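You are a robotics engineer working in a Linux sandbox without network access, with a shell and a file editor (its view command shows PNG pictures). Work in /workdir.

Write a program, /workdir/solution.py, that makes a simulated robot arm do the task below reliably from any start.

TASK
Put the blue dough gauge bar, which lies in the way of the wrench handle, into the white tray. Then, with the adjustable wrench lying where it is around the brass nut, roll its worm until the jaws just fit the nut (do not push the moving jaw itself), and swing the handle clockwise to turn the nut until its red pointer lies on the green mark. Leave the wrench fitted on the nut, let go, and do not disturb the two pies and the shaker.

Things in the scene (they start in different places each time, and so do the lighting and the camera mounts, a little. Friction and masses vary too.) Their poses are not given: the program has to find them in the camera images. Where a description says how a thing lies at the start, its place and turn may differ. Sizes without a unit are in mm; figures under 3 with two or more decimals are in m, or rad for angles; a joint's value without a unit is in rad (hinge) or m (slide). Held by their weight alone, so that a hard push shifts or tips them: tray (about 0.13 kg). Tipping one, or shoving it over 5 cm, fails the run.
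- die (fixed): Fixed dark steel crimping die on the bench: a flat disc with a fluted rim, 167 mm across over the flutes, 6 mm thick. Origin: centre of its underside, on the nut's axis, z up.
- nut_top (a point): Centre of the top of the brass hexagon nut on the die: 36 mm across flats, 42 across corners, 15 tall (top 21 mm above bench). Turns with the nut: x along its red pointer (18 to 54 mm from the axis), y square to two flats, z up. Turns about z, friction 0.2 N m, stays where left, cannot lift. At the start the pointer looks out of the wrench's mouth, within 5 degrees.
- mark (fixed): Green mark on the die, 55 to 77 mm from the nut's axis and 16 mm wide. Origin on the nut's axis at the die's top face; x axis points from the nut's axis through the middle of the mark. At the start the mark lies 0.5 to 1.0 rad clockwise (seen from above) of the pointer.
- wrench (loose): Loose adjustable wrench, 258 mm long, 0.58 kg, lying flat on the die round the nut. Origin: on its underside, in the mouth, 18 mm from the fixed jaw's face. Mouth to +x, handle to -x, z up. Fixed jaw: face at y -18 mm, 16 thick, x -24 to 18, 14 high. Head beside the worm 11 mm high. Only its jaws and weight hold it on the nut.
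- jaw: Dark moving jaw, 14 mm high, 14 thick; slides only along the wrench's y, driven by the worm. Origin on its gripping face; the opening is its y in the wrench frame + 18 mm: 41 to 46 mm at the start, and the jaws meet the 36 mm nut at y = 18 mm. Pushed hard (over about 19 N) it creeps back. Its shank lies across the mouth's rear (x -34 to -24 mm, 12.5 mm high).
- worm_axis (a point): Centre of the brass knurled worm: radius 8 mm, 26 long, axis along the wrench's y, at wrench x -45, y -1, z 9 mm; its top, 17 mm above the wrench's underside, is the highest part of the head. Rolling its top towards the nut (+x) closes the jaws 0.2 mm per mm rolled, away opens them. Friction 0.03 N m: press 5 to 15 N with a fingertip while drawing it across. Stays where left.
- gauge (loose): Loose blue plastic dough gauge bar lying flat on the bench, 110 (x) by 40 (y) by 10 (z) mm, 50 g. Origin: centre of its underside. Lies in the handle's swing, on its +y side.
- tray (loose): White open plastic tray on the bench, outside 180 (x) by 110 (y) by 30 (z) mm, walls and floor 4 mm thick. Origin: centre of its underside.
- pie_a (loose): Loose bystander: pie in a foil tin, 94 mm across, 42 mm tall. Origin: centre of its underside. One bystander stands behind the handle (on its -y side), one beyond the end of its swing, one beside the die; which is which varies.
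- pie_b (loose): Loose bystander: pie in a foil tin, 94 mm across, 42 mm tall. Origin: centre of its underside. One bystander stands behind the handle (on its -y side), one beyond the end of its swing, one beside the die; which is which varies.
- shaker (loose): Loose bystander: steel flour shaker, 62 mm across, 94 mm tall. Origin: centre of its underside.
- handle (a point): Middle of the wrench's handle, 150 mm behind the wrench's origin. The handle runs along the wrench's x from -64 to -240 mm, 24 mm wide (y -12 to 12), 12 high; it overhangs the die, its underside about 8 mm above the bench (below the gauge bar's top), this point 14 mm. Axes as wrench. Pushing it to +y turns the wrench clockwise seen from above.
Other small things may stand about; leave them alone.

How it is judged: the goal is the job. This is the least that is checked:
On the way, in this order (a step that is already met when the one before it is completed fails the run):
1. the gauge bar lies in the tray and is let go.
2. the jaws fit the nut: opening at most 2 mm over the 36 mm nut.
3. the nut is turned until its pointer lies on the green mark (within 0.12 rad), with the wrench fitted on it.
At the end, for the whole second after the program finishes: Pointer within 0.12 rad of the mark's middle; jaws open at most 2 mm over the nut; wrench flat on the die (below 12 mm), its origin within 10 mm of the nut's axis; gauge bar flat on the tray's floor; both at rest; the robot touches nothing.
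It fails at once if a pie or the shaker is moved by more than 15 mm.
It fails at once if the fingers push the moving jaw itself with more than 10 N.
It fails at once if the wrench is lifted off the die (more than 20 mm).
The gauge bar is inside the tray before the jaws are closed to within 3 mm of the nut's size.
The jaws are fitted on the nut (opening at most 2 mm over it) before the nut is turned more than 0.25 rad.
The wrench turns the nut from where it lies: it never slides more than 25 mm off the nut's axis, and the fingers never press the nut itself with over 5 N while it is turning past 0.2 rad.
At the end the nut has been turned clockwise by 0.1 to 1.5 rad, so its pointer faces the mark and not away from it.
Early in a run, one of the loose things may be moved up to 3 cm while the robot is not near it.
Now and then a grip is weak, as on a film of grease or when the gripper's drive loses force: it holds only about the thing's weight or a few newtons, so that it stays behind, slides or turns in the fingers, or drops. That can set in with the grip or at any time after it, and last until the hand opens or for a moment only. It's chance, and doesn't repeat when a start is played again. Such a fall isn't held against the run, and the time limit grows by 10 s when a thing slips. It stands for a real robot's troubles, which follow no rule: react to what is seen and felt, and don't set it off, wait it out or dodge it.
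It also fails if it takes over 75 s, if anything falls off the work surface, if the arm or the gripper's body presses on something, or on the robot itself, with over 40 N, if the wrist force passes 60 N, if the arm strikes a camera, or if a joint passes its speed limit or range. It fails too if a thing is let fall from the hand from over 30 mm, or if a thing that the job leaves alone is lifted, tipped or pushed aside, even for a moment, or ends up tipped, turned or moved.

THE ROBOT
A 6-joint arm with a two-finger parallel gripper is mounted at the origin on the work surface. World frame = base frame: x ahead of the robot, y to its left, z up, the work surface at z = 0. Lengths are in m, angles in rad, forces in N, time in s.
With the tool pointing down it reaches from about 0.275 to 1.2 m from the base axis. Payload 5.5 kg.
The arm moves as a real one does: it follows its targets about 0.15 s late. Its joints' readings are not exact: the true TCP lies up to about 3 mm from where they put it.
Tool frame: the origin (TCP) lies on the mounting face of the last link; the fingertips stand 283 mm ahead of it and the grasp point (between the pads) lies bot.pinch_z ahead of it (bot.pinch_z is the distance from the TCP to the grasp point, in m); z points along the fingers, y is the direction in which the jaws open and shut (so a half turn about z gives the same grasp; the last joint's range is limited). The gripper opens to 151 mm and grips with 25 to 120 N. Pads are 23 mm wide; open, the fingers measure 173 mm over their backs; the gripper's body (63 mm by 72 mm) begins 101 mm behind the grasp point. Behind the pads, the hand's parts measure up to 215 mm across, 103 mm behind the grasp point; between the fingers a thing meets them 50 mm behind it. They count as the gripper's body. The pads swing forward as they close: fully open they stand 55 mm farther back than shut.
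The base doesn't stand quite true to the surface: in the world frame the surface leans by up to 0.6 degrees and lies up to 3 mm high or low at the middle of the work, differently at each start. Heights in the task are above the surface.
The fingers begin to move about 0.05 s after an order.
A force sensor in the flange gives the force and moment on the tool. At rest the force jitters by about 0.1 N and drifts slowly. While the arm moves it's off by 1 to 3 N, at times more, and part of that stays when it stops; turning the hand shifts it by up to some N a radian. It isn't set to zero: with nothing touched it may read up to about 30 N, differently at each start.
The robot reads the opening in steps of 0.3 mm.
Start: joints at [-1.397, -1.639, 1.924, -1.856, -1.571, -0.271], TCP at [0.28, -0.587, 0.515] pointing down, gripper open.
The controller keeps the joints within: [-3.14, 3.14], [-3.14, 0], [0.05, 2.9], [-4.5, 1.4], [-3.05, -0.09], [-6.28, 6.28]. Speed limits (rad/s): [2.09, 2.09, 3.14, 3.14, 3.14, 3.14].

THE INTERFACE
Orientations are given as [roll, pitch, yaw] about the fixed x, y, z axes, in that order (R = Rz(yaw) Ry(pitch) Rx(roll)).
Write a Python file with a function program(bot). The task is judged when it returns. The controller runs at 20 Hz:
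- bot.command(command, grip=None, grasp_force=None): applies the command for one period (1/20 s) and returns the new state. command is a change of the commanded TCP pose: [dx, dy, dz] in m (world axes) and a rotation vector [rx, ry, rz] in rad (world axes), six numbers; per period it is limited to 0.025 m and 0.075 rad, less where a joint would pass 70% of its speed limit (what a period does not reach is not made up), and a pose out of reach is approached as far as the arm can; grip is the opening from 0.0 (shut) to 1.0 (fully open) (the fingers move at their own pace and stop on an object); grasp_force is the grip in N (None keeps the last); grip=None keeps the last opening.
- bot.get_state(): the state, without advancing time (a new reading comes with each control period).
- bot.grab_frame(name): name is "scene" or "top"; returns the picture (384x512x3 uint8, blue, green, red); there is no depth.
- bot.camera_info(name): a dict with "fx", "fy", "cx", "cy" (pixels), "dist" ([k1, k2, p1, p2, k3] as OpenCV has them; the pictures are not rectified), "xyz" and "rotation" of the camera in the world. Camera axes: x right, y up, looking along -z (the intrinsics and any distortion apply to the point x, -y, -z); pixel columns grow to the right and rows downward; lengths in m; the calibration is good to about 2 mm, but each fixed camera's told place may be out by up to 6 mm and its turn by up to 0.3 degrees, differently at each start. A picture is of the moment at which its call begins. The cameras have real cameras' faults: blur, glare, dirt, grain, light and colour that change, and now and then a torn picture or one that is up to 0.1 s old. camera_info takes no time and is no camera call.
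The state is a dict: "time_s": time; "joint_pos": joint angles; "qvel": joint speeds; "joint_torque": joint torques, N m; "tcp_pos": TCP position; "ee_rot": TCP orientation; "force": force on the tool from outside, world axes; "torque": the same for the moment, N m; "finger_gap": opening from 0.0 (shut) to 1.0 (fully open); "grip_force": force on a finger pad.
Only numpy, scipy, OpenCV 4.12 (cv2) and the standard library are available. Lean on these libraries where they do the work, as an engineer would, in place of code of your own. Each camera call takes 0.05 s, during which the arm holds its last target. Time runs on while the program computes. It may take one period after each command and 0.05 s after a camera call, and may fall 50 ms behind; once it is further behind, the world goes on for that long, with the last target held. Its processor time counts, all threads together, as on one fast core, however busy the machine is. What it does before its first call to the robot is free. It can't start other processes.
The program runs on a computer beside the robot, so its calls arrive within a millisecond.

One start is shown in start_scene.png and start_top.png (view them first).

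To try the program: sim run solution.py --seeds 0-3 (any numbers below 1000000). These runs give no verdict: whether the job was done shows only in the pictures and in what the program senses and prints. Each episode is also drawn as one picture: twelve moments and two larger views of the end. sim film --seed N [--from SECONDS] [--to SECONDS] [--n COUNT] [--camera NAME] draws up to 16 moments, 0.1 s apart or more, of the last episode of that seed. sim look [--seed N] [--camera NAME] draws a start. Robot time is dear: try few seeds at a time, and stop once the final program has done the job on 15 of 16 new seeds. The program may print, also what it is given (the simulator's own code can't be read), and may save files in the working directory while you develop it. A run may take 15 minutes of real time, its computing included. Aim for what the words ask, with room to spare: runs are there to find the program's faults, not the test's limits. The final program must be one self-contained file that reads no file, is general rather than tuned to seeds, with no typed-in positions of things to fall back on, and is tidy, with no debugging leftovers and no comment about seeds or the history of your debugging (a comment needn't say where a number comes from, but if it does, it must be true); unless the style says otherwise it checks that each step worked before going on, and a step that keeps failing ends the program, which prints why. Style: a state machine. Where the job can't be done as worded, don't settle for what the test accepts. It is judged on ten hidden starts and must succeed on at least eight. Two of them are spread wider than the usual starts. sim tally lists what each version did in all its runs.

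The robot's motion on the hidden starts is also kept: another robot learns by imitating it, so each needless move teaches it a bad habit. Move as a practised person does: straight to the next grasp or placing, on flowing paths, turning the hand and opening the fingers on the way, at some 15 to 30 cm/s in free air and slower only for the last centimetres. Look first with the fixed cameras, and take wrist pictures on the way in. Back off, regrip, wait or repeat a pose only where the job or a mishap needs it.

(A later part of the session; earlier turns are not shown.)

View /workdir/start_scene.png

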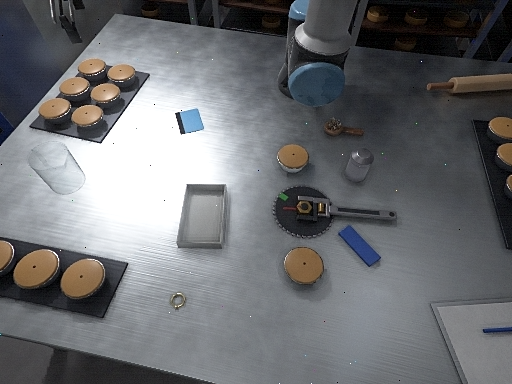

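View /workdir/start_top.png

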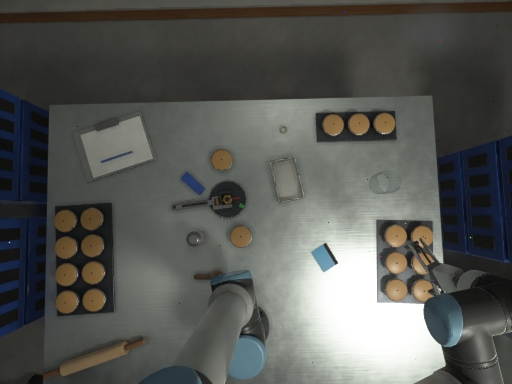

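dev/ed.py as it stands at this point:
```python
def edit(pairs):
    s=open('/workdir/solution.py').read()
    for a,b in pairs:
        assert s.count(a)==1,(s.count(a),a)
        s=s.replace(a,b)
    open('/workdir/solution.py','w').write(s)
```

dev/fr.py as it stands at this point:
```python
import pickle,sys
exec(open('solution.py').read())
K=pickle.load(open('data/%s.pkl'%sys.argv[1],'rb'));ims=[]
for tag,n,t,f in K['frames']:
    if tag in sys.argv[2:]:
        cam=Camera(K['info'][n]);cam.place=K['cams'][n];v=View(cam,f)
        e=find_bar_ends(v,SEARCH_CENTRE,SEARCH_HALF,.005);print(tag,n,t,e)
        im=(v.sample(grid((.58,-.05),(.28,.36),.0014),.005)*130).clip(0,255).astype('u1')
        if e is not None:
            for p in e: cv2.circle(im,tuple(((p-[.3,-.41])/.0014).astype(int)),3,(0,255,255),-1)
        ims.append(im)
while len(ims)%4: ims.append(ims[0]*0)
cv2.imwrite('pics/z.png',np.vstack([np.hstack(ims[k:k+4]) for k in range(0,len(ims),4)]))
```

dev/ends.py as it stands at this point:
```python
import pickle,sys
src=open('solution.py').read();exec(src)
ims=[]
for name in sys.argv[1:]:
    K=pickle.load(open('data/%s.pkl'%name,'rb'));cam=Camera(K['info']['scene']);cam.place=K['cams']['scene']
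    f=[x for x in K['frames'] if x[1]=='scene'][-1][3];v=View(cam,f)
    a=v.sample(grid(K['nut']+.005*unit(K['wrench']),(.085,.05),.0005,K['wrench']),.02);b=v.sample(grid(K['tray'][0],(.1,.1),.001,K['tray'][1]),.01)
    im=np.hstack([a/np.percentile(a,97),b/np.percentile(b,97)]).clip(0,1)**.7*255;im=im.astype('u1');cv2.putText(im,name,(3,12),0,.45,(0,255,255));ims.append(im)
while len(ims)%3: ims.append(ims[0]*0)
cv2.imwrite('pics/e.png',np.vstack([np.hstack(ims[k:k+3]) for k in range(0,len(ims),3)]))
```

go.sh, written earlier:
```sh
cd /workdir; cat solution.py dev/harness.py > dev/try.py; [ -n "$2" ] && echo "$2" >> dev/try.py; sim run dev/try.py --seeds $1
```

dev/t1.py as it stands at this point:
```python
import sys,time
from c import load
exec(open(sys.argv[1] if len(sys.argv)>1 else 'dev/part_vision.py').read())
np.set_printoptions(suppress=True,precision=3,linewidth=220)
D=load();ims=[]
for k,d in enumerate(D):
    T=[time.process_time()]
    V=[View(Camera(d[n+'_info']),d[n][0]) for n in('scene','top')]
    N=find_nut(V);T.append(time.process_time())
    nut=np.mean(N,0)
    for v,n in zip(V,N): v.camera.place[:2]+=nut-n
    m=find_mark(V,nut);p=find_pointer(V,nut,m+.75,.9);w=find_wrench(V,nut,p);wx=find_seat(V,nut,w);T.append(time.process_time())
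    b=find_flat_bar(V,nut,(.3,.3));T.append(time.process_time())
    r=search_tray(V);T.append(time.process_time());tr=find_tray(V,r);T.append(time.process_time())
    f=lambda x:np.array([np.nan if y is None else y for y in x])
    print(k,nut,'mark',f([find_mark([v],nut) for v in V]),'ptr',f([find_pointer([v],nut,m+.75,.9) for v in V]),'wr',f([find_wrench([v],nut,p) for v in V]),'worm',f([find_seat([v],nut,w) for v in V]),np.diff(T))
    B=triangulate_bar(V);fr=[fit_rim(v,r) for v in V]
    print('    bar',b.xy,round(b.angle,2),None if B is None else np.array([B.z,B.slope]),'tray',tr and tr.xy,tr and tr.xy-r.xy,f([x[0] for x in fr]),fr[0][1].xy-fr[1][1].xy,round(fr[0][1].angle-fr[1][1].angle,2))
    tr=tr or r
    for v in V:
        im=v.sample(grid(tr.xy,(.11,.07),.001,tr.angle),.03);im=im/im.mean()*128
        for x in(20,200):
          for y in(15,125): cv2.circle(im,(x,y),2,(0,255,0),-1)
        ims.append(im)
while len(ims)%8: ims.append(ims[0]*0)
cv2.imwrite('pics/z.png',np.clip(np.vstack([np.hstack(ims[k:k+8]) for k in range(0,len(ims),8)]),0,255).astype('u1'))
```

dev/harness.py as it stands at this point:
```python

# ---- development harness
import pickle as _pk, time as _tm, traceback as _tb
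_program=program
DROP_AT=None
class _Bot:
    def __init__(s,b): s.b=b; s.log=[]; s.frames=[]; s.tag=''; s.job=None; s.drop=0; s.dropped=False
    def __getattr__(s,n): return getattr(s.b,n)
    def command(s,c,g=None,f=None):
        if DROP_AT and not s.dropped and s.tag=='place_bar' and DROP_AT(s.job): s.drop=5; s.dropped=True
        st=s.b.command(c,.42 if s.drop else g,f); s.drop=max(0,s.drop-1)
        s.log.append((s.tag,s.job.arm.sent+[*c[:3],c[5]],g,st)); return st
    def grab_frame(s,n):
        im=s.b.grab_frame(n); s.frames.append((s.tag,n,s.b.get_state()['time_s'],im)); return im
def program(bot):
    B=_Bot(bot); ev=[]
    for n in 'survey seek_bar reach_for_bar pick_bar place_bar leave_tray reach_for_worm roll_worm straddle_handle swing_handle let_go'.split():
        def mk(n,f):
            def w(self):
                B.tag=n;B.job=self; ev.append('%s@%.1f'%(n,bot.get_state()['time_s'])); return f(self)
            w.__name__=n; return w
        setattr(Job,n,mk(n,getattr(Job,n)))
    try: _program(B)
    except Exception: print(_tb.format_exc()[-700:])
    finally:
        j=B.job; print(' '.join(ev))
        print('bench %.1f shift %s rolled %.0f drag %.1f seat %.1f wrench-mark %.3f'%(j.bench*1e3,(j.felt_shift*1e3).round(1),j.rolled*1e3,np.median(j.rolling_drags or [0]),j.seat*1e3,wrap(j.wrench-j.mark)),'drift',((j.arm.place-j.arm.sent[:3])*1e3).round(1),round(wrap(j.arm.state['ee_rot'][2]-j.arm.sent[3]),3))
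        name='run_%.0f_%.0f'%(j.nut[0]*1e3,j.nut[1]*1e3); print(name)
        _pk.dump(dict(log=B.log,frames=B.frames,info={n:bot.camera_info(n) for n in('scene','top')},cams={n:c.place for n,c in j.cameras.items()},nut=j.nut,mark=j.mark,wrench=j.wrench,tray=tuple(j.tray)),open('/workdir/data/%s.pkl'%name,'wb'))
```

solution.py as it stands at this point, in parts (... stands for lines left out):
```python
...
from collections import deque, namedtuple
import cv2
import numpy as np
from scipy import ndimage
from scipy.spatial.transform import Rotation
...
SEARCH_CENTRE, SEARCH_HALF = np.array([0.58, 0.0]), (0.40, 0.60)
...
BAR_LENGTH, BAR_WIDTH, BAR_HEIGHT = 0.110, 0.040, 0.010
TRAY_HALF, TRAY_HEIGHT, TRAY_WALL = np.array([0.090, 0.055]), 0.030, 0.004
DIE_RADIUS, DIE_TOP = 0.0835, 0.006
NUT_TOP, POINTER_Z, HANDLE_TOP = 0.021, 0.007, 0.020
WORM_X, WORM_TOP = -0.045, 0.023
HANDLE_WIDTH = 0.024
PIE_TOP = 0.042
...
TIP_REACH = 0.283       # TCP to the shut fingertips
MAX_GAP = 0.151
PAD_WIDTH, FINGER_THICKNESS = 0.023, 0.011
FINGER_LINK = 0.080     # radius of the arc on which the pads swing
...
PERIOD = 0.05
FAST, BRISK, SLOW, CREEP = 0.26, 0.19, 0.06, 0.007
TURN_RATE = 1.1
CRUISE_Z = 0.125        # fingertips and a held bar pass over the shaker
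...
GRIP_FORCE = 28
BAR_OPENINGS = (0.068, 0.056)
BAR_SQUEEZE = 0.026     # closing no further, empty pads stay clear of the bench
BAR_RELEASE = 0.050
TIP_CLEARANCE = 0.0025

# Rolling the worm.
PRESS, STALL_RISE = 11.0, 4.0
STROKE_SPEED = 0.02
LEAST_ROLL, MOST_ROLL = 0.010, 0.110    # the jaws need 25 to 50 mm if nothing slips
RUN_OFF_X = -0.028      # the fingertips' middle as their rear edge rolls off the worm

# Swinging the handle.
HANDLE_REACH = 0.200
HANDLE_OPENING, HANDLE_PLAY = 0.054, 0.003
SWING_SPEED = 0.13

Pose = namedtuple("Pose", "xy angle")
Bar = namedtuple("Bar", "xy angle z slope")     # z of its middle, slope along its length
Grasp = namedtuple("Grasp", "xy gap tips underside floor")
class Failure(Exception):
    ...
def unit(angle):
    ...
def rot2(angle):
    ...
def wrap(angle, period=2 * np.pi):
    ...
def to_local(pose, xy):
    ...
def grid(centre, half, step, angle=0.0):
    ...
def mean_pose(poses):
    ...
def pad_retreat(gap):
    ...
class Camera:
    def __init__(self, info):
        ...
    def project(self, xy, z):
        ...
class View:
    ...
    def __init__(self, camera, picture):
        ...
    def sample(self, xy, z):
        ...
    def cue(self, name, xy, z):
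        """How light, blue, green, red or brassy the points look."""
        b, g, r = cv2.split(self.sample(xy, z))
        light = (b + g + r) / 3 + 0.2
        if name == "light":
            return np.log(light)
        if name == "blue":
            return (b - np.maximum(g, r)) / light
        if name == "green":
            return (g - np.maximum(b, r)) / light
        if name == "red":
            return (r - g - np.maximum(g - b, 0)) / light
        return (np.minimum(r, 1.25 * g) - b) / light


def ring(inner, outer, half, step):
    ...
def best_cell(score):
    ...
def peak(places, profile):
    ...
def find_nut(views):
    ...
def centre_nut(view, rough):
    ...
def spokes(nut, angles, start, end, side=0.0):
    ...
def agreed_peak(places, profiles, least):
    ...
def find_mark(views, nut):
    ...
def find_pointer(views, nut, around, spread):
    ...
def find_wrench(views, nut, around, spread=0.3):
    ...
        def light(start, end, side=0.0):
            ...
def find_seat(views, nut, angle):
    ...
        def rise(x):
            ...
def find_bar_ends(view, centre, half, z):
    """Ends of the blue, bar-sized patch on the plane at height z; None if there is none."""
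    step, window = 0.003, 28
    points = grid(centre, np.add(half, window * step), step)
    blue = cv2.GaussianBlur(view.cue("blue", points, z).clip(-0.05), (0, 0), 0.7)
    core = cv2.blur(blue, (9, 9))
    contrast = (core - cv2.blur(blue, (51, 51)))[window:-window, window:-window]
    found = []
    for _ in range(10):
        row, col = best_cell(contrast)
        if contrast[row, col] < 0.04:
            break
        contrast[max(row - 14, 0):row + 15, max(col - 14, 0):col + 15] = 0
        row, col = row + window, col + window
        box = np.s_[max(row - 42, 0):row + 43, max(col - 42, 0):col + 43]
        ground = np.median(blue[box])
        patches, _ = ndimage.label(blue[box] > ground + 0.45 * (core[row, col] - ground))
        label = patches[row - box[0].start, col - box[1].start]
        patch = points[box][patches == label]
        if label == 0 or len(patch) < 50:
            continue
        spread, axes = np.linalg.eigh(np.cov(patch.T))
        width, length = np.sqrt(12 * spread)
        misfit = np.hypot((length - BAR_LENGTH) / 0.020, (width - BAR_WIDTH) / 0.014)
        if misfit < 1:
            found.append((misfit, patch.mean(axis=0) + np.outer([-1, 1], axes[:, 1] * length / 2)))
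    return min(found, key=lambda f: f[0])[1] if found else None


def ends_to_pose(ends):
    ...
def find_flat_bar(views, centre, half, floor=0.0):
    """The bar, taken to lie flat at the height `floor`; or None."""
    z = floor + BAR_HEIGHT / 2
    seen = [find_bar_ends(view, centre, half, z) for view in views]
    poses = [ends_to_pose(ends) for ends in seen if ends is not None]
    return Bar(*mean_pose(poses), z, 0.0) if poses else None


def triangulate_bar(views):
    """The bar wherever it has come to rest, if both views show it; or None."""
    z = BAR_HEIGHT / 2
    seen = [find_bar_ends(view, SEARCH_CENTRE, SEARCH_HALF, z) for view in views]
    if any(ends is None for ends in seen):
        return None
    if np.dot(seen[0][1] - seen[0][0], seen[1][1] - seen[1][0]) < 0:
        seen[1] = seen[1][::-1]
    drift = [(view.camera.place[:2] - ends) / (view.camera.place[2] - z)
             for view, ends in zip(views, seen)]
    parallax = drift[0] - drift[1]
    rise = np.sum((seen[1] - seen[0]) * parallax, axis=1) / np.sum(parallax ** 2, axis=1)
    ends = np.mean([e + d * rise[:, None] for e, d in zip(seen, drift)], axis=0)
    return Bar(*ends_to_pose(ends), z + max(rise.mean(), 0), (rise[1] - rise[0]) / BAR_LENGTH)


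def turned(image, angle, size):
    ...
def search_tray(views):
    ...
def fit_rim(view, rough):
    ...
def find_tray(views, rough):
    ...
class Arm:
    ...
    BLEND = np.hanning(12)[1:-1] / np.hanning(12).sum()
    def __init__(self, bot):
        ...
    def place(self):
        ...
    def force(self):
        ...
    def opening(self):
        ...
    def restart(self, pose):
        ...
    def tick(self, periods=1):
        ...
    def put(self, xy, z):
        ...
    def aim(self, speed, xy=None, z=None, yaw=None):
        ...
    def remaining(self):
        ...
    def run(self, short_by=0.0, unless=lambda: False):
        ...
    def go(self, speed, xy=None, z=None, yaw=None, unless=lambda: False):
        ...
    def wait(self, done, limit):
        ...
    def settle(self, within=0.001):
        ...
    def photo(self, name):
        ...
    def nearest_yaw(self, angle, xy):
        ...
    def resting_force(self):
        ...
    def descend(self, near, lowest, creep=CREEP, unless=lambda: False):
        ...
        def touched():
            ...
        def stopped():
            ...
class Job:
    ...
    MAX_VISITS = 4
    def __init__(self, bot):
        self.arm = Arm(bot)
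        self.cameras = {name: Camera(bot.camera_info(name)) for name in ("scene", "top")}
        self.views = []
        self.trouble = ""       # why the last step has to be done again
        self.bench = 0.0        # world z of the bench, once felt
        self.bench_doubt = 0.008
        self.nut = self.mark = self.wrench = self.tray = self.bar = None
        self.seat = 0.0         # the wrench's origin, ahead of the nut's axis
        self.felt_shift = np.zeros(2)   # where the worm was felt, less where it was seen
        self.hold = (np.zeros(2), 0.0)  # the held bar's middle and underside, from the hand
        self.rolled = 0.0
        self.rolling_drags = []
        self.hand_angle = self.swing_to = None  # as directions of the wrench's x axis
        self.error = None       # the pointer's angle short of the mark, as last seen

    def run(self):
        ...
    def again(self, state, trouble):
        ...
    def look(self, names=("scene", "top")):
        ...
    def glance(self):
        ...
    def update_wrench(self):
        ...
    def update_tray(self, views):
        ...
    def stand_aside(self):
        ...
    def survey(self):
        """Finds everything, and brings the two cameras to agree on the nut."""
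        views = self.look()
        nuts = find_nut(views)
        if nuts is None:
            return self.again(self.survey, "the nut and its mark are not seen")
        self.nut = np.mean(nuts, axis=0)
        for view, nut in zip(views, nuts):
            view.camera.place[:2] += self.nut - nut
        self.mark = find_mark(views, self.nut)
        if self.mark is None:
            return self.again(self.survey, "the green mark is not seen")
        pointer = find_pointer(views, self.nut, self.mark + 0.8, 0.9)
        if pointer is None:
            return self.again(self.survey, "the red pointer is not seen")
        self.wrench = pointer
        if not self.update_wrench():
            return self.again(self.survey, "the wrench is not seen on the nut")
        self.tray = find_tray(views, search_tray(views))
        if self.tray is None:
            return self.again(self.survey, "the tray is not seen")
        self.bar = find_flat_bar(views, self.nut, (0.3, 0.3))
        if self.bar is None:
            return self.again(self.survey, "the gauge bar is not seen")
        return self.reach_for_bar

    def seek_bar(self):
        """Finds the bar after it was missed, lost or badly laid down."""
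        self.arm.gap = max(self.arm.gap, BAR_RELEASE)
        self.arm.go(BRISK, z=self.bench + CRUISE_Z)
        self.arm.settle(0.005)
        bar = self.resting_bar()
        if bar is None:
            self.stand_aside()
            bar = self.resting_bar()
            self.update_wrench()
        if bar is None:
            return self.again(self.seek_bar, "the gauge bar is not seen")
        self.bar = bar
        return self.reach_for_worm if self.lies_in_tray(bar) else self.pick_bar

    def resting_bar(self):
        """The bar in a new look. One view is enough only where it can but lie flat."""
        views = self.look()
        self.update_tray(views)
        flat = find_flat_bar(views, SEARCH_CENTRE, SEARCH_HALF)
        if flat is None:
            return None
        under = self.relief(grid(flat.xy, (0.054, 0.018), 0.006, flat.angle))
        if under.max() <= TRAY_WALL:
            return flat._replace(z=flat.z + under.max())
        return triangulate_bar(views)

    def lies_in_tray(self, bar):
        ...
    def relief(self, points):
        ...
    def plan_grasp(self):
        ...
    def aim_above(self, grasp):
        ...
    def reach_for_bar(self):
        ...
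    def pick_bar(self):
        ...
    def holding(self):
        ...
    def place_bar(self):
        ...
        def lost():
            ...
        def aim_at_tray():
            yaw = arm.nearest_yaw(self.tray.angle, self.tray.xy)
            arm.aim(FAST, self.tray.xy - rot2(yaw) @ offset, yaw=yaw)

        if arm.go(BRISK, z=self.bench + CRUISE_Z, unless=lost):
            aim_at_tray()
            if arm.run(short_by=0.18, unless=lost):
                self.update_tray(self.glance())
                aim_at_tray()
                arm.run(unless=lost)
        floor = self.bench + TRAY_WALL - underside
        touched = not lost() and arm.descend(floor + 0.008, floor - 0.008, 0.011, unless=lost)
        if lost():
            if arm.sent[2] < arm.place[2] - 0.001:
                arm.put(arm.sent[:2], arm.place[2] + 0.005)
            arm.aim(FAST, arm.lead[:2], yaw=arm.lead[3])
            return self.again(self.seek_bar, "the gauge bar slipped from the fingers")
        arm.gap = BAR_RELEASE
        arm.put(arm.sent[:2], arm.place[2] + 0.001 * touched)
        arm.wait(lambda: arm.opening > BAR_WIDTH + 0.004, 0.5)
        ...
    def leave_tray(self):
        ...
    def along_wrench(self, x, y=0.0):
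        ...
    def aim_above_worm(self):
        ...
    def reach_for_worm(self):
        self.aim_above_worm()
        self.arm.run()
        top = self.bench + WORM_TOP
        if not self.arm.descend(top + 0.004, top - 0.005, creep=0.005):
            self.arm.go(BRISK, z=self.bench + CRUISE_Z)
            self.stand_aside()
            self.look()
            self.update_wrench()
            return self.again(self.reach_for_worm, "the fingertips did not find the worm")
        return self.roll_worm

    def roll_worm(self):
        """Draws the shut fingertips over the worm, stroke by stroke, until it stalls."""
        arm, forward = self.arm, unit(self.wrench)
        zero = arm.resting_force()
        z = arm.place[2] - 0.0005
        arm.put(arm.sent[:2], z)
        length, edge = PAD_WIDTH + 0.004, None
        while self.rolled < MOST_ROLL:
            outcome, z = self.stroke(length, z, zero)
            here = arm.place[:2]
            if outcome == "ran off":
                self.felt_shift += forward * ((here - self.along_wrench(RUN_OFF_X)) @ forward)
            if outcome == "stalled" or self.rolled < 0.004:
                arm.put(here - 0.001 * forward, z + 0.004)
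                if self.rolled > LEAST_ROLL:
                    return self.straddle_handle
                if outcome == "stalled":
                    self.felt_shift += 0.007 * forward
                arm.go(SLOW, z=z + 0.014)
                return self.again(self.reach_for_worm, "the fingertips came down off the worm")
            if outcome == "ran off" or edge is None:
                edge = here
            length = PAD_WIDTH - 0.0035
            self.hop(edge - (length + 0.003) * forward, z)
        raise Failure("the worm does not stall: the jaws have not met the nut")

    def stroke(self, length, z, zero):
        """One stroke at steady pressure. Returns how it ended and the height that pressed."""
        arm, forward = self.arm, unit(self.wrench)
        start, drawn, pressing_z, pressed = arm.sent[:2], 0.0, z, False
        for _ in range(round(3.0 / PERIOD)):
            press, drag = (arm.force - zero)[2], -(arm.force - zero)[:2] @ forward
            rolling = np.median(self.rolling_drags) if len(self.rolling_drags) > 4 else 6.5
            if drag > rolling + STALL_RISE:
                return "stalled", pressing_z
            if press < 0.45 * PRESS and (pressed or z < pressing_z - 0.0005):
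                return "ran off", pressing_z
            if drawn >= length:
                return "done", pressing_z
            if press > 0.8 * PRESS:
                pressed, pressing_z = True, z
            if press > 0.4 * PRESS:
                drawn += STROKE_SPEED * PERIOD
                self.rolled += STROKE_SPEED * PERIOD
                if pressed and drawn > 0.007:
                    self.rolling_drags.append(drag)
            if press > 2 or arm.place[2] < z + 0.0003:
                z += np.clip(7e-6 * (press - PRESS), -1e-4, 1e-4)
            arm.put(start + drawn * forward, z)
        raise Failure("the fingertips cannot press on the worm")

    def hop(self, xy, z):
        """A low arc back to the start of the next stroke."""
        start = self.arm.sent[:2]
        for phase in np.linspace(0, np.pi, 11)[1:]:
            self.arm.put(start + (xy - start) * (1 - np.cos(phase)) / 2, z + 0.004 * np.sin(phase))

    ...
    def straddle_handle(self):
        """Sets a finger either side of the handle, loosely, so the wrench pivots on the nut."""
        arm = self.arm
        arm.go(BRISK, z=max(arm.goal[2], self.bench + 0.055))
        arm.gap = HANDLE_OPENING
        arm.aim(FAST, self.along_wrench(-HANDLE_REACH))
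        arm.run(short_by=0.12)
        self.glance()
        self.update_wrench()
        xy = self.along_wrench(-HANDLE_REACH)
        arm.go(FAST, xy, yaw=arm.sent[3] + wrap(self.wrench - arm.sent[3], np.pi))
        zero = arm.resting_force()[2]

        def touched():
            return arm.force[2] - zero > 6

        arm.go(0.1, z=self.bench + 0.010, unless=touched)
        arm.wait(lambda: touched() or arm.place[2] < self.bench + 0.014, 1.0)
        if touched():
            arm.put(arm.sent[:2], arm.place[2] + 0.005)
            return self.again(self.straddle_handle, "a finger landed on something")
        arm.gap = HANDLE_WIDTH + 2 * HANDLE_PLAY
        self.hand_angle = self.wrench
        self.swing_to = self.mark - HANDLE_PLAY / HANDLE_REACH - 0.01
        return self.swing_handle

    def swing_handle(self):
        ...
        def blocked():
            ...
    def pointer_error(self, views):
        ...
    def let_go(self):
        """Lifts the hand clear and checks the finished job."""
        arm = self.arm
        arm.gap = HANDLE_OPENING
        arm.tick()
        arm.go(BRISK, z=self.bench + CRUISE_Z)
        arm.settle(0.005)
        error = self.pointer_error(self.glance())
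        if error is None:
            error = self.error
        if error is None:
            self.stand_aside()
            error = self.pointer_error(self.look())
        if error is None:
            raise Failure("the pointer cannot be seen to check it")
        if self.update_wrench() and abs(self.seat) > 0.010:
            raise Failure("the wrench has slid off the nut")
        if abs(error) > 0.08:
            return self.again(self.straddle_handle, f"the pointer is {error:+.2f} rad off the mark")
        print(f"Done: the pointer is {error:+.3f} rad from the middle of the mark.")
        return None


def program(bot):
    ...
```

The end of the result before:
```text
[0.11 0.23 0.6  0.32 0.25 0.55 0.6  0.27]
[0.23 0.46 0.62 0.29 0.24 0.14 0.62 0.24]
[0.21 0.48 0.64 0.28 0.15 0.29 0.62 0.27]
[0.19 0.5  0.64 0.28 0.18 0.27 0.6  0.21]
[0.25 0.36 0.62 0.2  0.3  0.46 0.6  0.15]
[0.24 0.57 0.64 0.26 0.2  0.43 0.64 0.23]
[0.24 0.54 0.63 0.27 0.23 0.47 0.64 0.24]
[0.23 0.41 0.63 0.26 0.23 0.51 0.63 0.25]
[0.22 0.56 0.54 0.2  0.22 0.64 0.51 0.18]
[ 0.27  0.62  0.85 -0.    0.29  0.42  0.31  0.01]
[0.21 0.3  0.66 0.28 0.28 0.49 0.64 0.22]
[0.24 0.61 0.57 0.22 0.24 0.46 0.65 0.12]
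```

```bash
cd /workdir/dev; python3 - <<'E'
from ed import edit
edit([
('''        if name == "blue":
            return (b - np.maximum(g, r)) / light
''','''        if name == "blue":      # but not sky blue, like the arm's caps
            return (b - np.maximum(g, r) - 0.8 * np.maximum(g - r, 0)) / light
'''),
("contrast[row, col] < 0.04","contrast[row, col] < 0.035"),
('''    poses = [ends_to_pose(ends) for ends in seen if ends is not None]
''','''    poses = [ends_to_pose(ends) for ends in seen if ends is not None]
    poses = [pose for pose in poses if np.linalg.norm(pose.xy - poses[0].xy) < 0.03]
'''),
('''def triangulate_bar(views):
    """The bar wherever it has come to rest, if both views show it; or None."""
    z = BAR_HEIGHT / 2
    seen = [find_bar_ends(view, SEARCH_CENTRE, SEARCH_HALF, z) for view in views]
''','''def triangulate_bar(views, near):
    """The bar, perhaps lying on other things, if two views show it and agree; or None."""
    z = BAR_HEIGHT / 2
    seen = [find_bar_ends(view, near, (0.06, 0.06), z) for view in views]
'''),
('''    ends = np.mean([e + d * rise[:, None] for e, d in zip(seen, drift)], axis=0)
    return Bar(*ends_to_pose(ends), z''','''    ends = np.array([e + d * rise[:, None] for e, d in zip(seen, drift)])
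    if np.abs(ends[0] - ends[1]).max() > 0.009 or not -0.008 < rise.mean() < 0.05:
        return None
    return Bar(*ends_to_pose(ends.mean(axis=0)),
               z'''),
("return triangulate_bar(views)","return triangulate_bar(views, flat.xy)"),
("HANDLE_REACH = 0.200","HANDLE_REACH = 0.208"),
("RUN_OFF_X = -0.028 ","RUN_OFF_X = -0.027 "),
('''        arm.gap = HANDLE_OPENING
        arm.tick()''','''        arm.gap = HANDLE_WIDTH + 0.018
        arm.tick()'''),
])
E
cd ..; sed -i 's/triangulate_bar(V)/triangulate_bar(V,b.xy)/' dev/t1.py; python3 dev/t1.py solution.py | grep bar | cut -c1-60; python3 dev/fr.py run_658_-61 seek_bar;  bash dev/go.sh 8-11 "DROP_AT=lambda j: j.arm.place[1]<[j.nut[1]+.085,j.nut[1]+.06,j.tray.xy[1]+.12,j.tray.xy[1]+.08][int(j.nut[0]*1e4)%4] and j.arm.place[2]>.05"
```

```text
    bar [0.543 0.154] 1.38 [ 0.005 -0.022] tray [ 0.619 -0.2
    bar [0.6   0.124] 0.98 [0.008 0.032] tray [ 0.564 -0.238
    bar [0.63  0.043] 1.36 [ 0.005 -0.015] tray [ 0.607 -0.3
    bar [0.558 0.246] 1.1 [0.005 0.009] tray [ 0.641 -0.308]
    bar [0.651 0.069] 1.28 [ 0.005 -0.016] tray [ 0.587 -0.3
    bar [0.608 0.217] 1.1 [0.009 0.006] tray [ 0.575 -0.277]
    bar [0.638 0.234] 1.26 [0.005 0.026] tray [ 0.55  -0.314
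    bar [0.714 0.091] 0.96 [ 0.005 -0.011] tray [ 0.526 -0.2
    bar [0.658 0.135] 1.42 [0.005 0.001] tray [ 0.554 -0.336
    bar [0.523 0.053] 1.49 [ 0.005 -0.017] tray [ 0.535 -0.2
    bar [0.638 0.13 ] 1.19 [ 0.005 -0.011] tray [ 0.574 -0.2
    bar [0.544 0.126] 0.97 [ 0.005 -0.003] tray [ 0.467 -0.4
seek_bar scene 8.3833 [[ 0.6304789  -0.01140778]
 [ 0.7069887   0.07400323]]
seek_bar top 8.4833 [[ 0.64718715 -0.01334906]
 [ 0.70624142  0.07459477]]
seek_bar scene 9.55 [[ 0.63108923 -0.01124256]
 [ 0.70616259  0.0743192 ]]
seek_bar top 9.65 [[ 0.23113805 -0.59292097]
 [ 0.10765579 -0.57525134]]
seek_bar scene 10.6583 [[ 0.63143108 -0.01100364]
 [ 0.70673768  0.0746338 ]]
seek_bar top 10.7583 [[ 0.39404181 -0.58165972]
 [ 0.2783479  -0.58858293]]
seek_bar scene 13.1917 [[ 0.63129699 -0.01092832]
 [ 0.70728872  0.07477475]]
seek_bar top 13.2917 [[ 0.65001265 -0.01400884]
 [ 0.7058697   0.0770206 ]]
seed 8: ran (24.09 s, 0.09 s of it while the program computed)
  peaks (forces smoothed over 0.04 s; joint_speed as a share of its limit): {'wrist_N': 18.05, 'joint_speed': 0.46}
  printed:
    9.6 s: the gauge bar slipped from the fingers
    Done: the pointer is +0.045 rad from the middle of the mark.
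    survey@0.0 reach_for_bar@0.3 pick_bar@3.4 place_bar@6.4 seek_bar@9.6 reach_for_worm@10.5 roll_worm@13.7 straddle_handle@17.8 swing_handle@19.5 let_go@21.6
    bench -1.6 shift [-1.5  2.9] rolled 55 drag 4.9 seat 3.2 wrench-mark 0.005 drift [ 0.1  0.  -2.7] 0.0
    run_640_-24
seed 9: ran (21.32 s, 0.12 s of it while the program computed)
  peaks (forces smoothed over 0.04 s; joint_speed as a share of its limit): {'wrist_N': 19.53, 'joint_speed': 0.51}
  printed:
    8.6 s: the gauge bar slipped from the fingers
    18.0 s: the pointer is +0.09 rad off the mark
    Done: the pointer is -0.008 rad from the middle of the mark.
    survey@0.0 reach_for_bar@0.3 pick_bar@3.0 place_bar@5.9 seek_bar@8.6 reach_for_worm@9.4 roll_worm@12.1 straddle_handle@14.7 swing_handle@16.3 swing_handle@18.0 let_go@18.8
    bench -1.3 shift [ 1.3 -2.8] rolled 36 drag 5.0 seat 3.6 wrench-mark -0.088 drift [ 0.1 -0.  -2.7] -0.0
    run_496_-101
seed 10: ran (23.97 s, 0.22 s of it while the program computed)
  peaks (forces smoothed over 0.04 s; joint_speed as a share of its limit): {'wrist_N': 15.98, 'joint_speed': 0.42}
  printed:
    9.1 s: the gauge bar slipped from the fingers
    Done: the pointer is +0.003 rad from the middle of the mark.
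    survey@0.0 reach_for_bar@0.3 pick_bar@3.4 place_bar@6.0 seek_bar@9.1 reach_for_worm@11.5 roll_worm@15.1 straddle_handle@17.9 swing_handle@19.7 let_go@21.5
    bench 1.2 shift [ 0.7 -4.4] rolled 42 drag 4.5 seat 3.5 wrench-mark 0.005 drift [ 0.1  0.  -2.7] 0.0
    run_560_-12
seed 11: ran (30.52 s, 0.22 s of it while the program computed)
  peaks (forces smoothed over 0.04 s; joint_speed as a share of its limit): {'wrist_N': 18.57, 'joint_speed': 0.5}
  printed:
    8.6 s: the gauge bar slipped from the fingers
    Done: the pointer is +0.026 rad from the middle of the mark.
    survey@0.0 reach_for_bar@0.3 pick_bar@3.3 place_bar@6.6 seek_bar@8.6 pick_bar@9.4 place_bar@12.4 leave_tray@16.0 reach_for_worm@18.1 roll_worm@20.0 straddle_handle@24.2 swing_handle@25.9 let_go@28.0
    bench -4.0 shift [-0.1  1.1] rolled 57 drag 4.7 seat 3.9 wrench-mark 0.018 drift [ 0.1 -0.2 -2.7] 0.001
    run_462_-39
seed 8 drawn, picture: /workdir/pics/film_26_8.png
seed 9 drawn, picture: /workdir/pics/film_26_9.png
seed 10 drawn, picture: /workdir/pics/film_26_10.png
seed 11 drawn, picture: /workdir/pics/film_26_11.png
4 run
```

```bash
cd /workdir; cat > dev/worm.py <<'E'
import pickle,sys,numpy as np
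np.set_printoptions(suppress=True,precision=1,linewidth=200)
for n in sys.argv[1:]:
    K=pickle.load(open('data/%s.pkl'%n,'rb'));L=K['log'];I=[i for i,l in enumerate(L) if l[0]=='roll_worm']
    z=np.median([l[3]['force'] for l in L[I[0]-12:I[0]-3]],0);a=L[I[0]][1][3];u=np.array([np.cos(a),np.sin(a)]);u*=-np.sign((L[I[0]][1][:2]-K['nut'])@u)
    print(n);print(' '.join('%.0f:%.1f/%.0f'%((L[i][3]['tcp_pos'][:2]-K['nut'])@u*1e3,-(L[i][3]['force']-z)[:2]@u,(L[i][3]['force']-z)[2]) for i in I if (L[i][3]['force']-z)[2]>3))
E
python3 dev/worm.py run_496_-101 run_640_-24 run_560_-12 run_462_-39 run_575_-65 run_523_-18; python3 dev/ends.py run_496_-101 run_640_-24 run_560_-12 run_462_-39 run_575_-65 run_523_-18
```

View /workdir/pics/e.png

```text
run_496_-101
-46:1.9/8 -46:2.0/9 -46:2.4/8 -45:2.5/8 -44:2.6/8 -44:3.1/8 -43:5.0/9 -42:5.7/11 -41:4.8/10 -40:5.1/11 -39:5.6/11 -38:5.2/11 -37:5.1/11 -36:4.6/11 -35:5.2/11 -34:4.9/11 -33:4.7/11 -32:5.3/11 -31:5.0/11 -30:5.4/11 -29:4.9/12 -28:4.5/11 -27:3.9/10 -26:3.9/8 -25:3.8/6 -45:-0.9/3 -46:-1.7/5 -46:-1.4/6 -46:0.9/8 -45:2.8/10 -45:4.6/12 -44:4.5/12 -43:4.7/12 -42:4.6/12 -41:5.0/11 -40:6.3/12 -39:8.5/14 -38:10.9/16 -38:11.4/15
run_640_-24
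-46:1.5/8 -46:2.5/8 -46:3.1/8 -45:3.1/8 -45:3.2/7 -44:3.1/7 -43:5.2/8 -42:5.5/9 -41:4.8/9 -40:4.7/10 -39:4.8/10 -38:4.8/10 -37:4.8/10 -36:4.6/10 -35:4.7/10 -34:4.9/10 -33:5.0/9 -32:4.0/8 -31:3.6/5 -52:-1.3/5 -52:-1.4/6 -52:-0.0/8 -52:2.5/11 -51:3.7/10 -50:5.1/11 -49:4.8/12 -49:4.3/11 -48:4.7/12 -47:4.6/12 -46:4.9/12 -45:4.9/12 -44:5.0/12 -43:4.9/11 -42:4.9/12 -41:5.0/11 -40:5.2/11 -39:4.7/11 -38:4.6/12 -37:5.0/11 -36:4.9/11 -35:5.0/10 -34:4.0/5 -52:-2.1/5 -52:-1.3/7 -52:0.7/9 -52:3.1/12 -51:4.8/12 -50:4.4/13 -49:4.3/13 -49:4.9/13 -48:4.8/13 -47:4.9/13 -46:4.6/13 -45:5.2/13 -44:5.2/13 -43:5.0/13 -42:5.3/14 -41:7.7/13 -40:9.6/15 -39:10.2/13
run_560_-12
-46:0.6/8 -46:1.1/8 -45:2.6/8 -45:2.8/7 -44:2.4/6 -43:4.0/7 -42:5.0/8 -42:4.8/9 -41:4.6/9 -40:4.4/9 -39:4.5/9 -38:4.6/9 -37:4.8/9 -36:4.3/10 -35:4.5/10 -34:4.6/10 -33:4.4/10 -32:4.5/11 -31:4.5/11 -30:4.3/10 -29:4.7/10 -28:4.5/10 -27:4.4/11 -26:4.5/10 -25:4.3/9 -24:3.7/8 -23:3.6/5 -44:-1.6/6 -44:-1.9/7 -44:-0.6/10 -44:2.0/11 -43:2.9/10 -43:4.4/11 -42:4.7/12 -41:4.2/12 -40:4.2/12 -39:5.0/11 -38:5.3/11 -37:4.5/11 -36:4.7/11 -35:4.9/12 -34:4.9/12 -33:4.8/12 -32:8.7/13 -31:9.8/11
run_462_-39
-45:1.4/8 -45:1.1/9 -45:2.6/9 -44:3.0/8 -44:3.5/8 -43:3.2/8 -42:4.4/8 -41:4.5/9 -40:4.3/9 -39:4.7/9 -38:4.5/10 -37:4.8/10 -36:4.3/10 -35:4.8/10 -34:4.8/10 -33:4.8/10 -32:4.7/10 -31:4.3/9 -30:3.7/7 -29:3.9/5 -49:-1.5/5 -50:-2.1/7 -50:-0.5/9 -49:2.8/12 -49:3.4/11 -48:4.7/12 -47:4.6/12 -46:4.7/12 -45:4.4/12 -44:4.8/12 -43:4.7/12 -42:4.4/12 -41:5.0/11 -40:5.1/11 -39:4.5/11 -38:4.7/11 -37:4.9/11 -36:4.8/11 -35:4.8/11 -34:4.5/11 -33:4.7/11 -32:4.5/10 -32:3.6/4 -49:-2.7/5 -50:-1.9/8 -50:0.1/11 -49:3.1/13 -49:4.7/13 -48:4.2/12 -47:4.7/13 -46:4.9/14 -45:5.1/14 -44:5.1/14 -43:5.2/13 -42:4.9/13 -41:4.5/13 -40:4.7/13 -39:5.0/13 -38:5.1/13 -37:7.0/12 -36:9.2/12 -36:9.5/8
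run_575_-65
-48:1.7/9 -48:2.0/9 -48:3.3/8 -47:3.3/8 -47:3.5/7 -46:2.5/7 -45:5.2/8 -44:5.3/9 -43:4.6/9 -42:5.3/9 -41:5.5/8 -40:5.2/9 -39:5.0/10 -38:5.4/9 -37:5.3/10 -36:5.1/10 -35:5.2/10 -34:4.8/10 -33:5.1/10 -32:5.2/10 -31:5.4/11 -30:4.9/11 -29:4.5/10 -28:4.7/10 -27:4.4/8 -26:4.0/5 -46:-2.0/5 -47:-2.2/7 -47:-0.5/9 -46:3.2/12 -46:3.7/12 -45:4.8/11 -44:4.7/12 -43:5.2/12 -42:5.2/13 -41:5.3/13 -40:5.2/13 -39:5.1/13 -38:5.3/13 -37:5.6/13 -37:5.3/12 -35:5.3/12 -35:6.7/12 -34:10.7/12 -33:11.6/10
run_523_-18
-47:0.8/8 -47:1.5/9 -46:2.5/9 -46:3.0/8 -45:2.7/7 -44:4.4/7 -43:4.5/8 -43:4.4/9 -42:4.6/9 -41:4.6/9 -40:4.2/9 -39:4.1/8 -38:4.6/9 -37:4.6/10 -36:4.8/9 -35:4.1/10 -34:4.9/10 -33:4.6/10 -32:4.8/10 -31:4.6/10 -30:4.3/10 -29:4.3/10 -28:4.2/8 -27:3.2/7 -26:3.4/4 -47:-2.0/6 -47:-2.0/7 -47:-0.8/9 -47:2.3/11 -46:3.2/10 -46:4.6/10 -45:4.2/11 -44:4.1/11 -43:4.5/11 -42:4.4/12 -41:4.7/12 -40:4.7/12 -39:4.6/13 -38:4.5/13 -37:4.0/13 -36:4.5/12 -35:4.9/13 -34:4.8/13 -33:4.8/13 -32:5.1/12 -31:5.3/13 -30:4.3/11 -29:4.0/4 -47:-2.7/5 -47:-2.5/7 -47:-0.8/9 -47:2.1/10 -46:3.9/10 -46:4.5/11 -45:4.7/12 -44:4.9/12 -43:4.7/13 -42:5.2/13 -41:5.0/13 -40:5.1/13 -39:5.0/13 -38:4.8/13 -37:5.0/13 -36:5.0/13 -35:4.5/12 -34:4.2/12 -33:4.7/12 -32:8.0/12 -31:14.3/14 -31:10.6/10
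```

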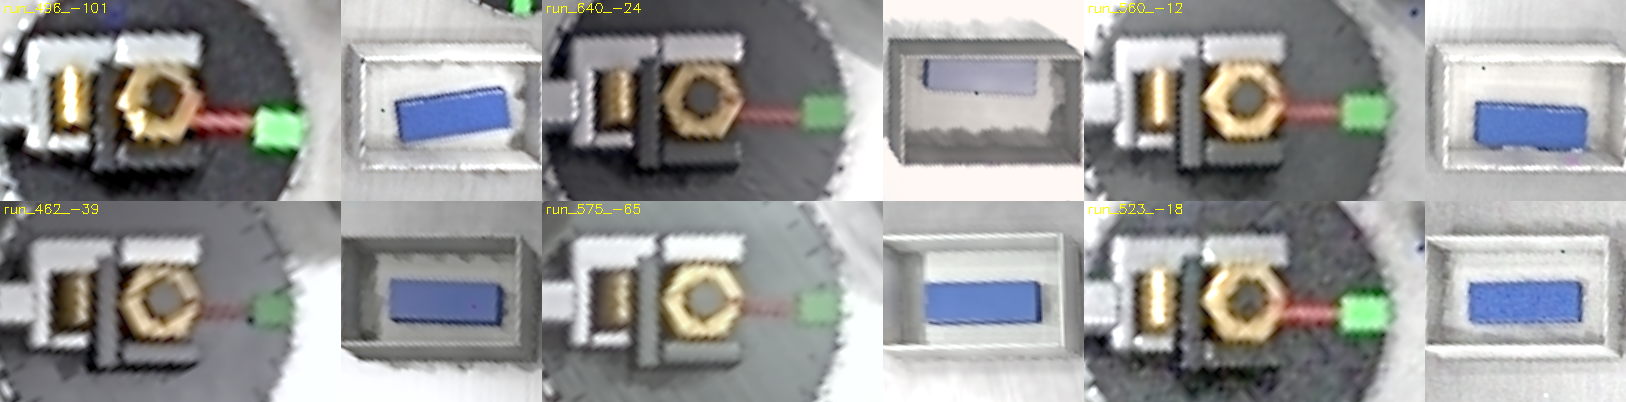

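```bash
cd /workdir/dev; python3 - <<'E'
s=open('/workdir/solution.py').read()
a=s.index("    def roll_worm(self):");b=s.index("    def stroke(self")
s=s[:a]+'''    def roll_worm(self):
        """Draws the shut fingertips over the worm, stroke by stroke, until the jaws fit."""
        arm = self.arm
        zero = arm.resting_force()
        z = arm.place[2] - 0.0005
        arm.put(arm.sent[:2], z)
        length, edge, squarings = PAD_WIDTH + 0.004, None, 0
        while self.rolled < MOST_ROLL:
            outcome, z = self.stroke(length, z, zero)
            here, forward = arm.place[:2], unit(self.wrench)
            if outcome == "ran off":
                self.felt_shift += forward * ((here - self.along_wrench(RUN_OFF_X)) @ forward)
                edge = here
            if self.rolled < (LEAST_ROLL if outcome == "stalled" else 0.004):
                if outcome == "stalled":
                    self.felt_shift += 0.007 * forward
                arm.put(here, z + 0.004)
                arm.go(SLOW, z=z + 0.014)
                return self.again(self.reach_for_worm, "the fingertips came down off the worm")
            if outcome != "stalled":
                edge = here if edge is None else edge
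                length = PAD_WIDTH - 0.0035
                self.hop(here + ((edge - here) @ forward - length - 0.003) * forward, z)
                continue
            arm.put(here - 0.001 * forward, z)
            skew = self.nut_skew()
            if abs(skew) < SQUARE_ENOUGH or squarings == 2:
                if abs(skew) > 0.09:
                    raise Failure("the nut stays askew in the jaws")
                return self.straddle_handle
            squarings += 1
            self.square_wrench(skew, z)
            length = PAD_WIDTH if edge is None else max((edge - here) @ forward - 0.002, 0)
        raise Failure("the worm does not stall: the jaws have not met the nut")

    def nut_skew(self):
        """The pointer's angle from the wrench's axis; the jaws also stall on a skew nut."""
        pointer = find_pointer(self.glance(), self.nut, self.wrench, 0.7)
        if self.update_wrench() and pointer is not None:
            self.skew = pointer - self.wrench
        return self.skew

    def square_wrench(self, skew, z):
        """Eases the worm sideways under the fingertips, turning the jaws square to the nut."""
        start = self.arm.sent[:2]
        sideways = 1.2 * skew * WORM_X * unit(self.wrench + np.pi / 2)
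        for share in np.linspace(0, 1, 7)[1:]:
            self.arm.put(start + share * sideways, z)
        self.wrench += skew
        self.skew = 0.0

'''+s[b:]
open('/workdir/solution.py','w').write(s)
from ed import edit
edit([
("STROKE_SPEED = 0.02\n","STROKE_SPEED = 0.02\nSQUARE_ENOUGH = 0.035   # this much skew holds the jaws 0.7 mm open\n"),
("        self.felt_shift = np.zeros(2) ","        self.skew = 0.0         # the pointer's angle from the wrench's axis\n        self.felt_shift = np.zeros(2) "),
('''        self.tray = find_tray(views, search_tray(views))
''','''        self.skew = pointer - self.wrench
        self.tray = find_tray(views, search_tray(views))
'''),
('''        arm.gap = HANDLE_OPENING
        arm.aim(FAST, self.along_wrench(-HANDLE_REACH))
        arm.run(short_by=0.12)
        self.glance()
        self.update_wrench()
        xy = self.along_wrench(-HANDLE_REACH)
        arm.go(FAST, xy, yaw=arm.sent[3] + wrap(self.wrench - arm.sent[3], np.pi))
''','''        arm.gap = HANDLE_OPENING
        arm.go(FAST, self.along_wrench(-HANDLE_REACH),
               yaw=arm.sent[3] + wrap(self.wrench - arm.sent[3], np.pi))
'''),
('''        arm.go(BRISK, z=max(arm.goal[2], self.bench + 0.055))
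''','''        arm.put(arm.sent[:2], arm.sent[2] + 0.002)
        arm.go(BRISK, z=max(arm.goal[2], self.bench + 0.055))
'''),
('''            arm.put(arm.sent[:2], arm.place[2] + 0.005)
            return self.again(self.straddle_handle, "a finger landed on something")
''','''            arm.put(arm.sent[:2], arm.place[2] + 0.005)
            self.stand_aside()
            self.look()
            self.update_wrench()
            return self.again(self.straddle_handle, "a finger landed on something")
'''),
("            self.arm.go(BRISK, z=self.bench + CRUISE_Z)\n            self.stand_aside()","            self.stand_aside()"),
("HANDLE_REACH - 0.01\n","HANDLE_REACH - 0.02\n"),
('''        flat = find_flat_bar(views, SEARCH_CENTRE, SEARCH_HALF)
''','''        way = self.tray.xy - self.bar.xy
        flat = find_flat_bar(views, self.bar.xy + way / 2, np.abs(way) / 2 + 0.13)
'''),
])
E
cd ..; python3 - <<'E'
s=open('dev/harness.py').read()
s=s.replace("    try: _program(B)","    _ns=Job.nut_skew\n    def ns(self):\n        r=_ns(self); ev.append('skew=%.3f'%r); return r\n    Job.nut_skew=ns\n    try: _program(B)")
open('dev/harness.py','w').write(s)
E
bash dev/go.sh 8-9; python3 dev/worm.py run_496_-101 run_640_-24; python3 dev/ends.py run_496_-101 run_640_-24
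```

View /workdir/pics/e.png

```text
seed 8: ran (27.14 s, 0.09 s of it while the program computed)
  peaks (forces smoothed over 0.04 s; joint_speed as a share of its limit): {'wrist_N': 28.15, 'joint_speed': 0.46}
  printed:
    Done: the pointer is -0.025 rad from the middle of the mark.
    survey@0.0 reach_for_bar@0.3 pick_bar@3.4 place_bar@6.4 leave_tray@10.9 reach_for_worm@12.9 roll_worm@14.8 skew=0.070 skew=0.006 straddle_handle@20.8 swing_handle@22.5 let_go@24.6
    bench -1.6 shift [-1.4  2.9] rolled 68 drag 5.0 seat 3.3 wrench-mark -0.014 drift [ 0.1 -0.  -2.7] 0.0
    run_640_-24
seed 9: ran (23.04 s, 0.09 s of it while the program computed)
  peaks (forces smoothed over 0.04 s; joint_speed as a share of its limit): {'wrist_N': 22.04, 'joint_speed': 0.51}
  printed:
    Done: the pointer is +0.003 rad from the middle of the mark.
    survey@0.0 reach_for_bar@0.3 pick_bar@2.9 place_bar@5.9 leave_tray@9.9 reach_for_worm@11.5 roll_worm@13.3 skew=0.101 skew=-0.011 straddle_handle@16.9 swing_handle@18.7 let_go@20.5
    bench -1.3 shift [ 1.3 -2.7] rolled 45 drag 4.9 seat 3.6 wrench-mark -0.022 drift [ 0.1 -0.  -2.7] 0.0
    run_496_-101
seed 8 drawn, picture: /workdir/pics/film_28_8.png
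seed 9 drawn, picture: /workdir/pics/film_28_9.png
2 run
run_496_-101
-46:1.7/8 -46:2.0/8 -46:2.6/8 -45:2.5/8 -45:2.8/8 -44:2.8/8 -43:4.7/9 -42:4.7/10 -41:4.9/10 -40:4.8/11 -39:5.0/11 -38:4.8/11 -37:5.0/11 -36:5.1/11 -35:5.2/11 -34:5.2/11 -33:5.2/12 -32:5.4/11 -31:4.9/11 -30:4.9/11 -29:4.8/11 -28:4.8/10 -27:4.1/10 -26:3.8/8 -25:3.7/5 -24:2.0/3 -45:-1.1/3 -46:-1.6/5 -46:-1.6/6 -46:0.9/9 -45:2.6/11 -45:4.4/12 -44:4.4/13 -43:4.9/13 -42:4.3/13 -41:5.1/12 -40:6.9/13 -39:8.9/15 -38:11.1/17 -38:12.5/19 -38:9.7/17 -39:2.2/11 -39:1.1/9 -39:0.5/8 -39:0.5/7 -39:0.4/6 -39:0.5/7 -39:0.5/7 -39:1.5/8 -38:3.9/10 -38:5.5/11 -37:5.3/11 -36:5.9/11 -35:6.0/11 -34:8.7/13 -33:11.2/16 -33:12.4/17 -33:9.9/16
run_640_-24
-46:2.1/7 -46:2.0/8 -46:2.9/8 -45:3.6/8 -45:2.8/8 -44:2.8/7 -43:4.6/8 -42:5.1/9 -41:4.9/10 -40:5.0/10 -39:5.4/10 -38:5.2/10 -37:5.2/10 -36:4.9/10 -35:5.1/10 -34:5.5/10 -33:4.6/9 -32:3.5/7 -31:3.7/5 -52:-1.8/5 -52:-1.3/6 -52:-0.1/8 -51:2.7/11 -51:4.0/10 -50:4.7/12 -49:4.6/12 -48:5.0/12 -48:4.9/12 -47:5.2/12 -46:5.0/12 -45:4.8/11 -44:5.2/12 -43:5.6/12 -42:5.3/12 -41:5.5/12 -40:4.9/12 -39:4.6/11 -38:5.1/11 -37:5.0/11 -36:4.9/11 -35:4.1/10 -34:4.3/4 -52:-1.8/5 -52:-1.4/6 -52:0.5/8 -52:2.8/11 -51:4.5/12 -50:4.8/12 -49:4.7/13 -48:4.6/13 -47:4.9/14 -47:4.9/14 -46:5.0/13 -45:5.2/13 -44:4.9/13 -43:5.5/13 -42:5.1/13 -41:7.4/14 -40:9.9/15 -39:10.7/17 -39:7.7/15 -40:0.6/9 -40:-1.0/8 -40:-1.2/7 -40:-1.3/6 -40:-1.3/5 -40:-0.4/5 -40:0.5/5 -40:1.8/6 -40:3.5/8 -39:4.9/9 -38:5.5/9 -38:5.6/10 -37:6.1/10 -36:5.8/10 -35:5.0/9 -34:4.6/4 -52:-3.6/5 -52:-3.3/7 -52:-1.2/10 -51:2.6/13 -51:6.7/17 -50:12.1/20 -50:15.9/24 -50:12.5/22
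```

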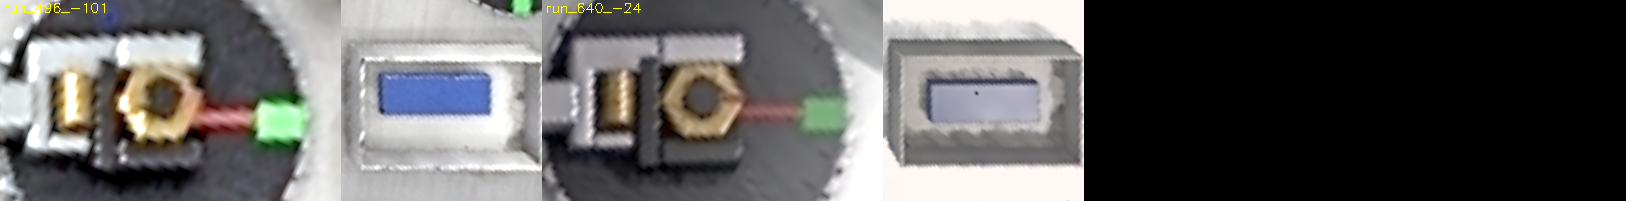

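```bash
cd /workdir/dev; python3 - <<'E'
from ed import edit
edit([
('''            if press > 0.8 * PRESS:
                pressed, pressing_z = True, z
''','''            if press > (0.95 if pressed else 0.8) * PRESS:
                pressed, pressing_z = True, z
'''),
("7e-6 *","9e-6 *"),
("self.arm.put(start + share * sideways, z)","self.arm.put(start + share * sideways, z - 0.0001)"),
("1.2 * skew","1.1 * skew"),
("HANDLE_REACH - 0.02\n","HANDLE_REACH - 0.015\n"),
])
E
cd ..; bash dev/go.sh 100-107 | grep -v "drawn\|printed"
```

```text
seed 100: ran (24.44 s, 0.14 s of it while the program computed)
  peaks (forces smoothed over 0.04 s; joint_speed as a share of its limit): {'wrist_N': 20.11, 'joint_speed': 0.51}
    Done: the pointer is +0.002 rad from the middle of the mark.
    survey@0.0 reach_for_bar@0.3 pick_bar@3.4 place_bar@6.4 leave_tray@10.7 reach_for_worm@12.5 roll_worm@14.3 skew=-0.003 straddle_handle@18.4 swing_handle@20.2 let_go@21.9
    bench -2.0 shift [-0.2  2.4] rolled 52 drag 4.9 seat 2.8 wrench-mark 0.003 drift [ 0.1  0.  -2.7] 0.0
    run_590_-52
seed 101: ran (26.6 s, 0.15 s of it while the program computed)
  peaks (forces smoothed over 0.04 s; joint_speed as a share of its limit): {'wrist_N': 22.49, 'joint_speed': 0.49}
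    Done: the pointer is -0.024 rad from the middle of the mark.
    survey@0.0 reach_for_bar@0.3 pick_bar@3.5 place_bar@6.5 leave_tray@10.9 reach_for_worm@12.8 roll_worm@14.7 skew=-0.006 straddle_handle@20.3 swing_handle@22.1 let_go@24.1
    bench -1.9 shift [ 0.7 -1.6] rolled 68 drag 5.0 seat 4.1 wrench-mark -0.011 drift [ 0.1  0.  -2.7] 0.0
    run_640_-48
seed 102: ran (24.52 s, 0.07 s of it while the program computed)
  peaks (forces smoothed over 0.04 s; joint_speed as a share of its limit): {'wrist_N': 20.09, 'joint_speed': 0.45}
    Done: the pointer is -0.026 rad from the middle of the mark.
    survey@0.0 reach_for_bar@0.3 pick_bar@3.0 place_bar@6.0 leave_tray@10.4 reach_for_worm@12.1 roll_worm@14.1 skew=0.018 straddle_handle@18.3 swing_handle@20.1 let_go@22.0
    bench -1.6 shift [ 0.5 -2. ] rolled 52 drag 4.6 seat 4.1 wrench-mark -0.006 drift [ 0.1 -0.  -2.7] 0.0
    run_463_-89
seed 103: ran (23.91 s, 0.16 s of it while the program computed)
  peaks (forces smoothed over 0.04 s; joint_speed as a share of its limit): {'wrist_N': 24.96, 'joint_speed': 0.52}
    Done: the pointer is -0.000 rad from the middle of the mark.
    survey@0.0 reach_for_bar@0.4 pick_bar@3.6 place_bar@6.8 leave_tray@11.2 reach_for_worm@12.9 roll_worm@14.9 skew=0.003 straddle_handle@17.7 swing_handle@19.5 let_go@21.4
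    bench -2.9 shift [ 1.2 -2. ] rolled 39 drag 4.9 seat 5.8 wrench-mark 0.226 drift [ 0.1 -0.  -2.7] 0.0
    run_497_36
seed 104: ran (24.06 s, 0.11 s of it while the program computed)
  peaks (forces smoothed over 0.04 s; joint_speed as a share of its limit): {'wrist_N': 16.32, 'joint_speed': 0.48}
    Done: the pointer is +0.010 rad from the middle of the mark.
    survey@0.0 reach_for_bar@0.3 pick_bar@3.2 place_bar@6.0 leave_tray@10.8 reach_for_worm@12.8 roll_worm@14.8 skew=-0.024 straddle_handle@17.7 swing_handle@19.5 let_go@21.6
    bench -0.3 shift [ 0.4 -2.4] rolled 40 drag 4.8 seat 3.5 wrench-mark 0.005 drift [ 0.1 -0.  -2.7] -0.0
    run_486_-73
seed 105: ran (24.78 s, 0.13 s of it while the program computed)
  peaks (forces smoothed over 0.04 s; joint_speed as a share of its limit): {'wrist_N': 21.32, 'joint_speed': 0.51}
    Done: the pointer is +0.018 rad from the middle of the mark.
    survey@0.0 reach_for_bar@0.3 pick_bar@3.6 place_bar@6.1 leave_tray@10.6 reach_for_worm@12.5 roll_worm@14.3 skew=-0.001 straddle_handle@18.6 swing_handle@20.4 let_go@22.3
    bench 2.0 shift [0. 0.] rolled 55 drag 4.7 seat 1.8 wrench-mark 0.015 drift [ 0.1  0.  -2.7] -0.0
    run_502_34
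seed 106: ran (26.08 s, 0.08 s of it while the program computed)
  peaks (forces smoothed over 0.04 s; joint_speed as a share of its limit): {'wrist_N': 24.52, 'joint_speed': 0.5}
    Done: the pointer is -0.008 rad from the middle of the mark.
    survey@0.0 reach_for_bar@0.3 pick_bar@3.5 place_bar@6.2 leave_tray@10.9 reach_for_worm@12.8 roll_worm@14.9 skew=0.001 straddle_handle@19.6 swing_handle@21.4 let_go@23.6
    bench 1.0 shift [-0.5  1.3] rolled 63 drag 5.0 seat 2.9 wrench-mark 0.013 drift [ 0.1 -0.  -2.7] -0.0
    run_631_-23
seed 107: ran (26.36 s, 0.06 s of it while the program computed)
  peaks (forces smoothed over 0.04 s; joint_speed as a share of its limit): {'wrist_N': 28.29, 'joint_speed': 0.45}
    Done: the pointer is +0.002 rad from the middle of the mark.
    survey@0.0 reach_for_bar@0.3 pick_bar@3.0 place_bar@6.0 leave_tray@10.4 reach_for_worm@12.5 roll_worm@14.2 skew=0.082 skew=0.011 straddle_handle@20.4 swing_handle@22.1 let_go@23.9
    bench -1.2 shift [-1.5  3.4] rolled 67 drag 5.2 seat 3.8 wrench-mark -0.005 drift [ 0.2 -0.4 -2.8] 0.001
    run_494_-95
8 run
```

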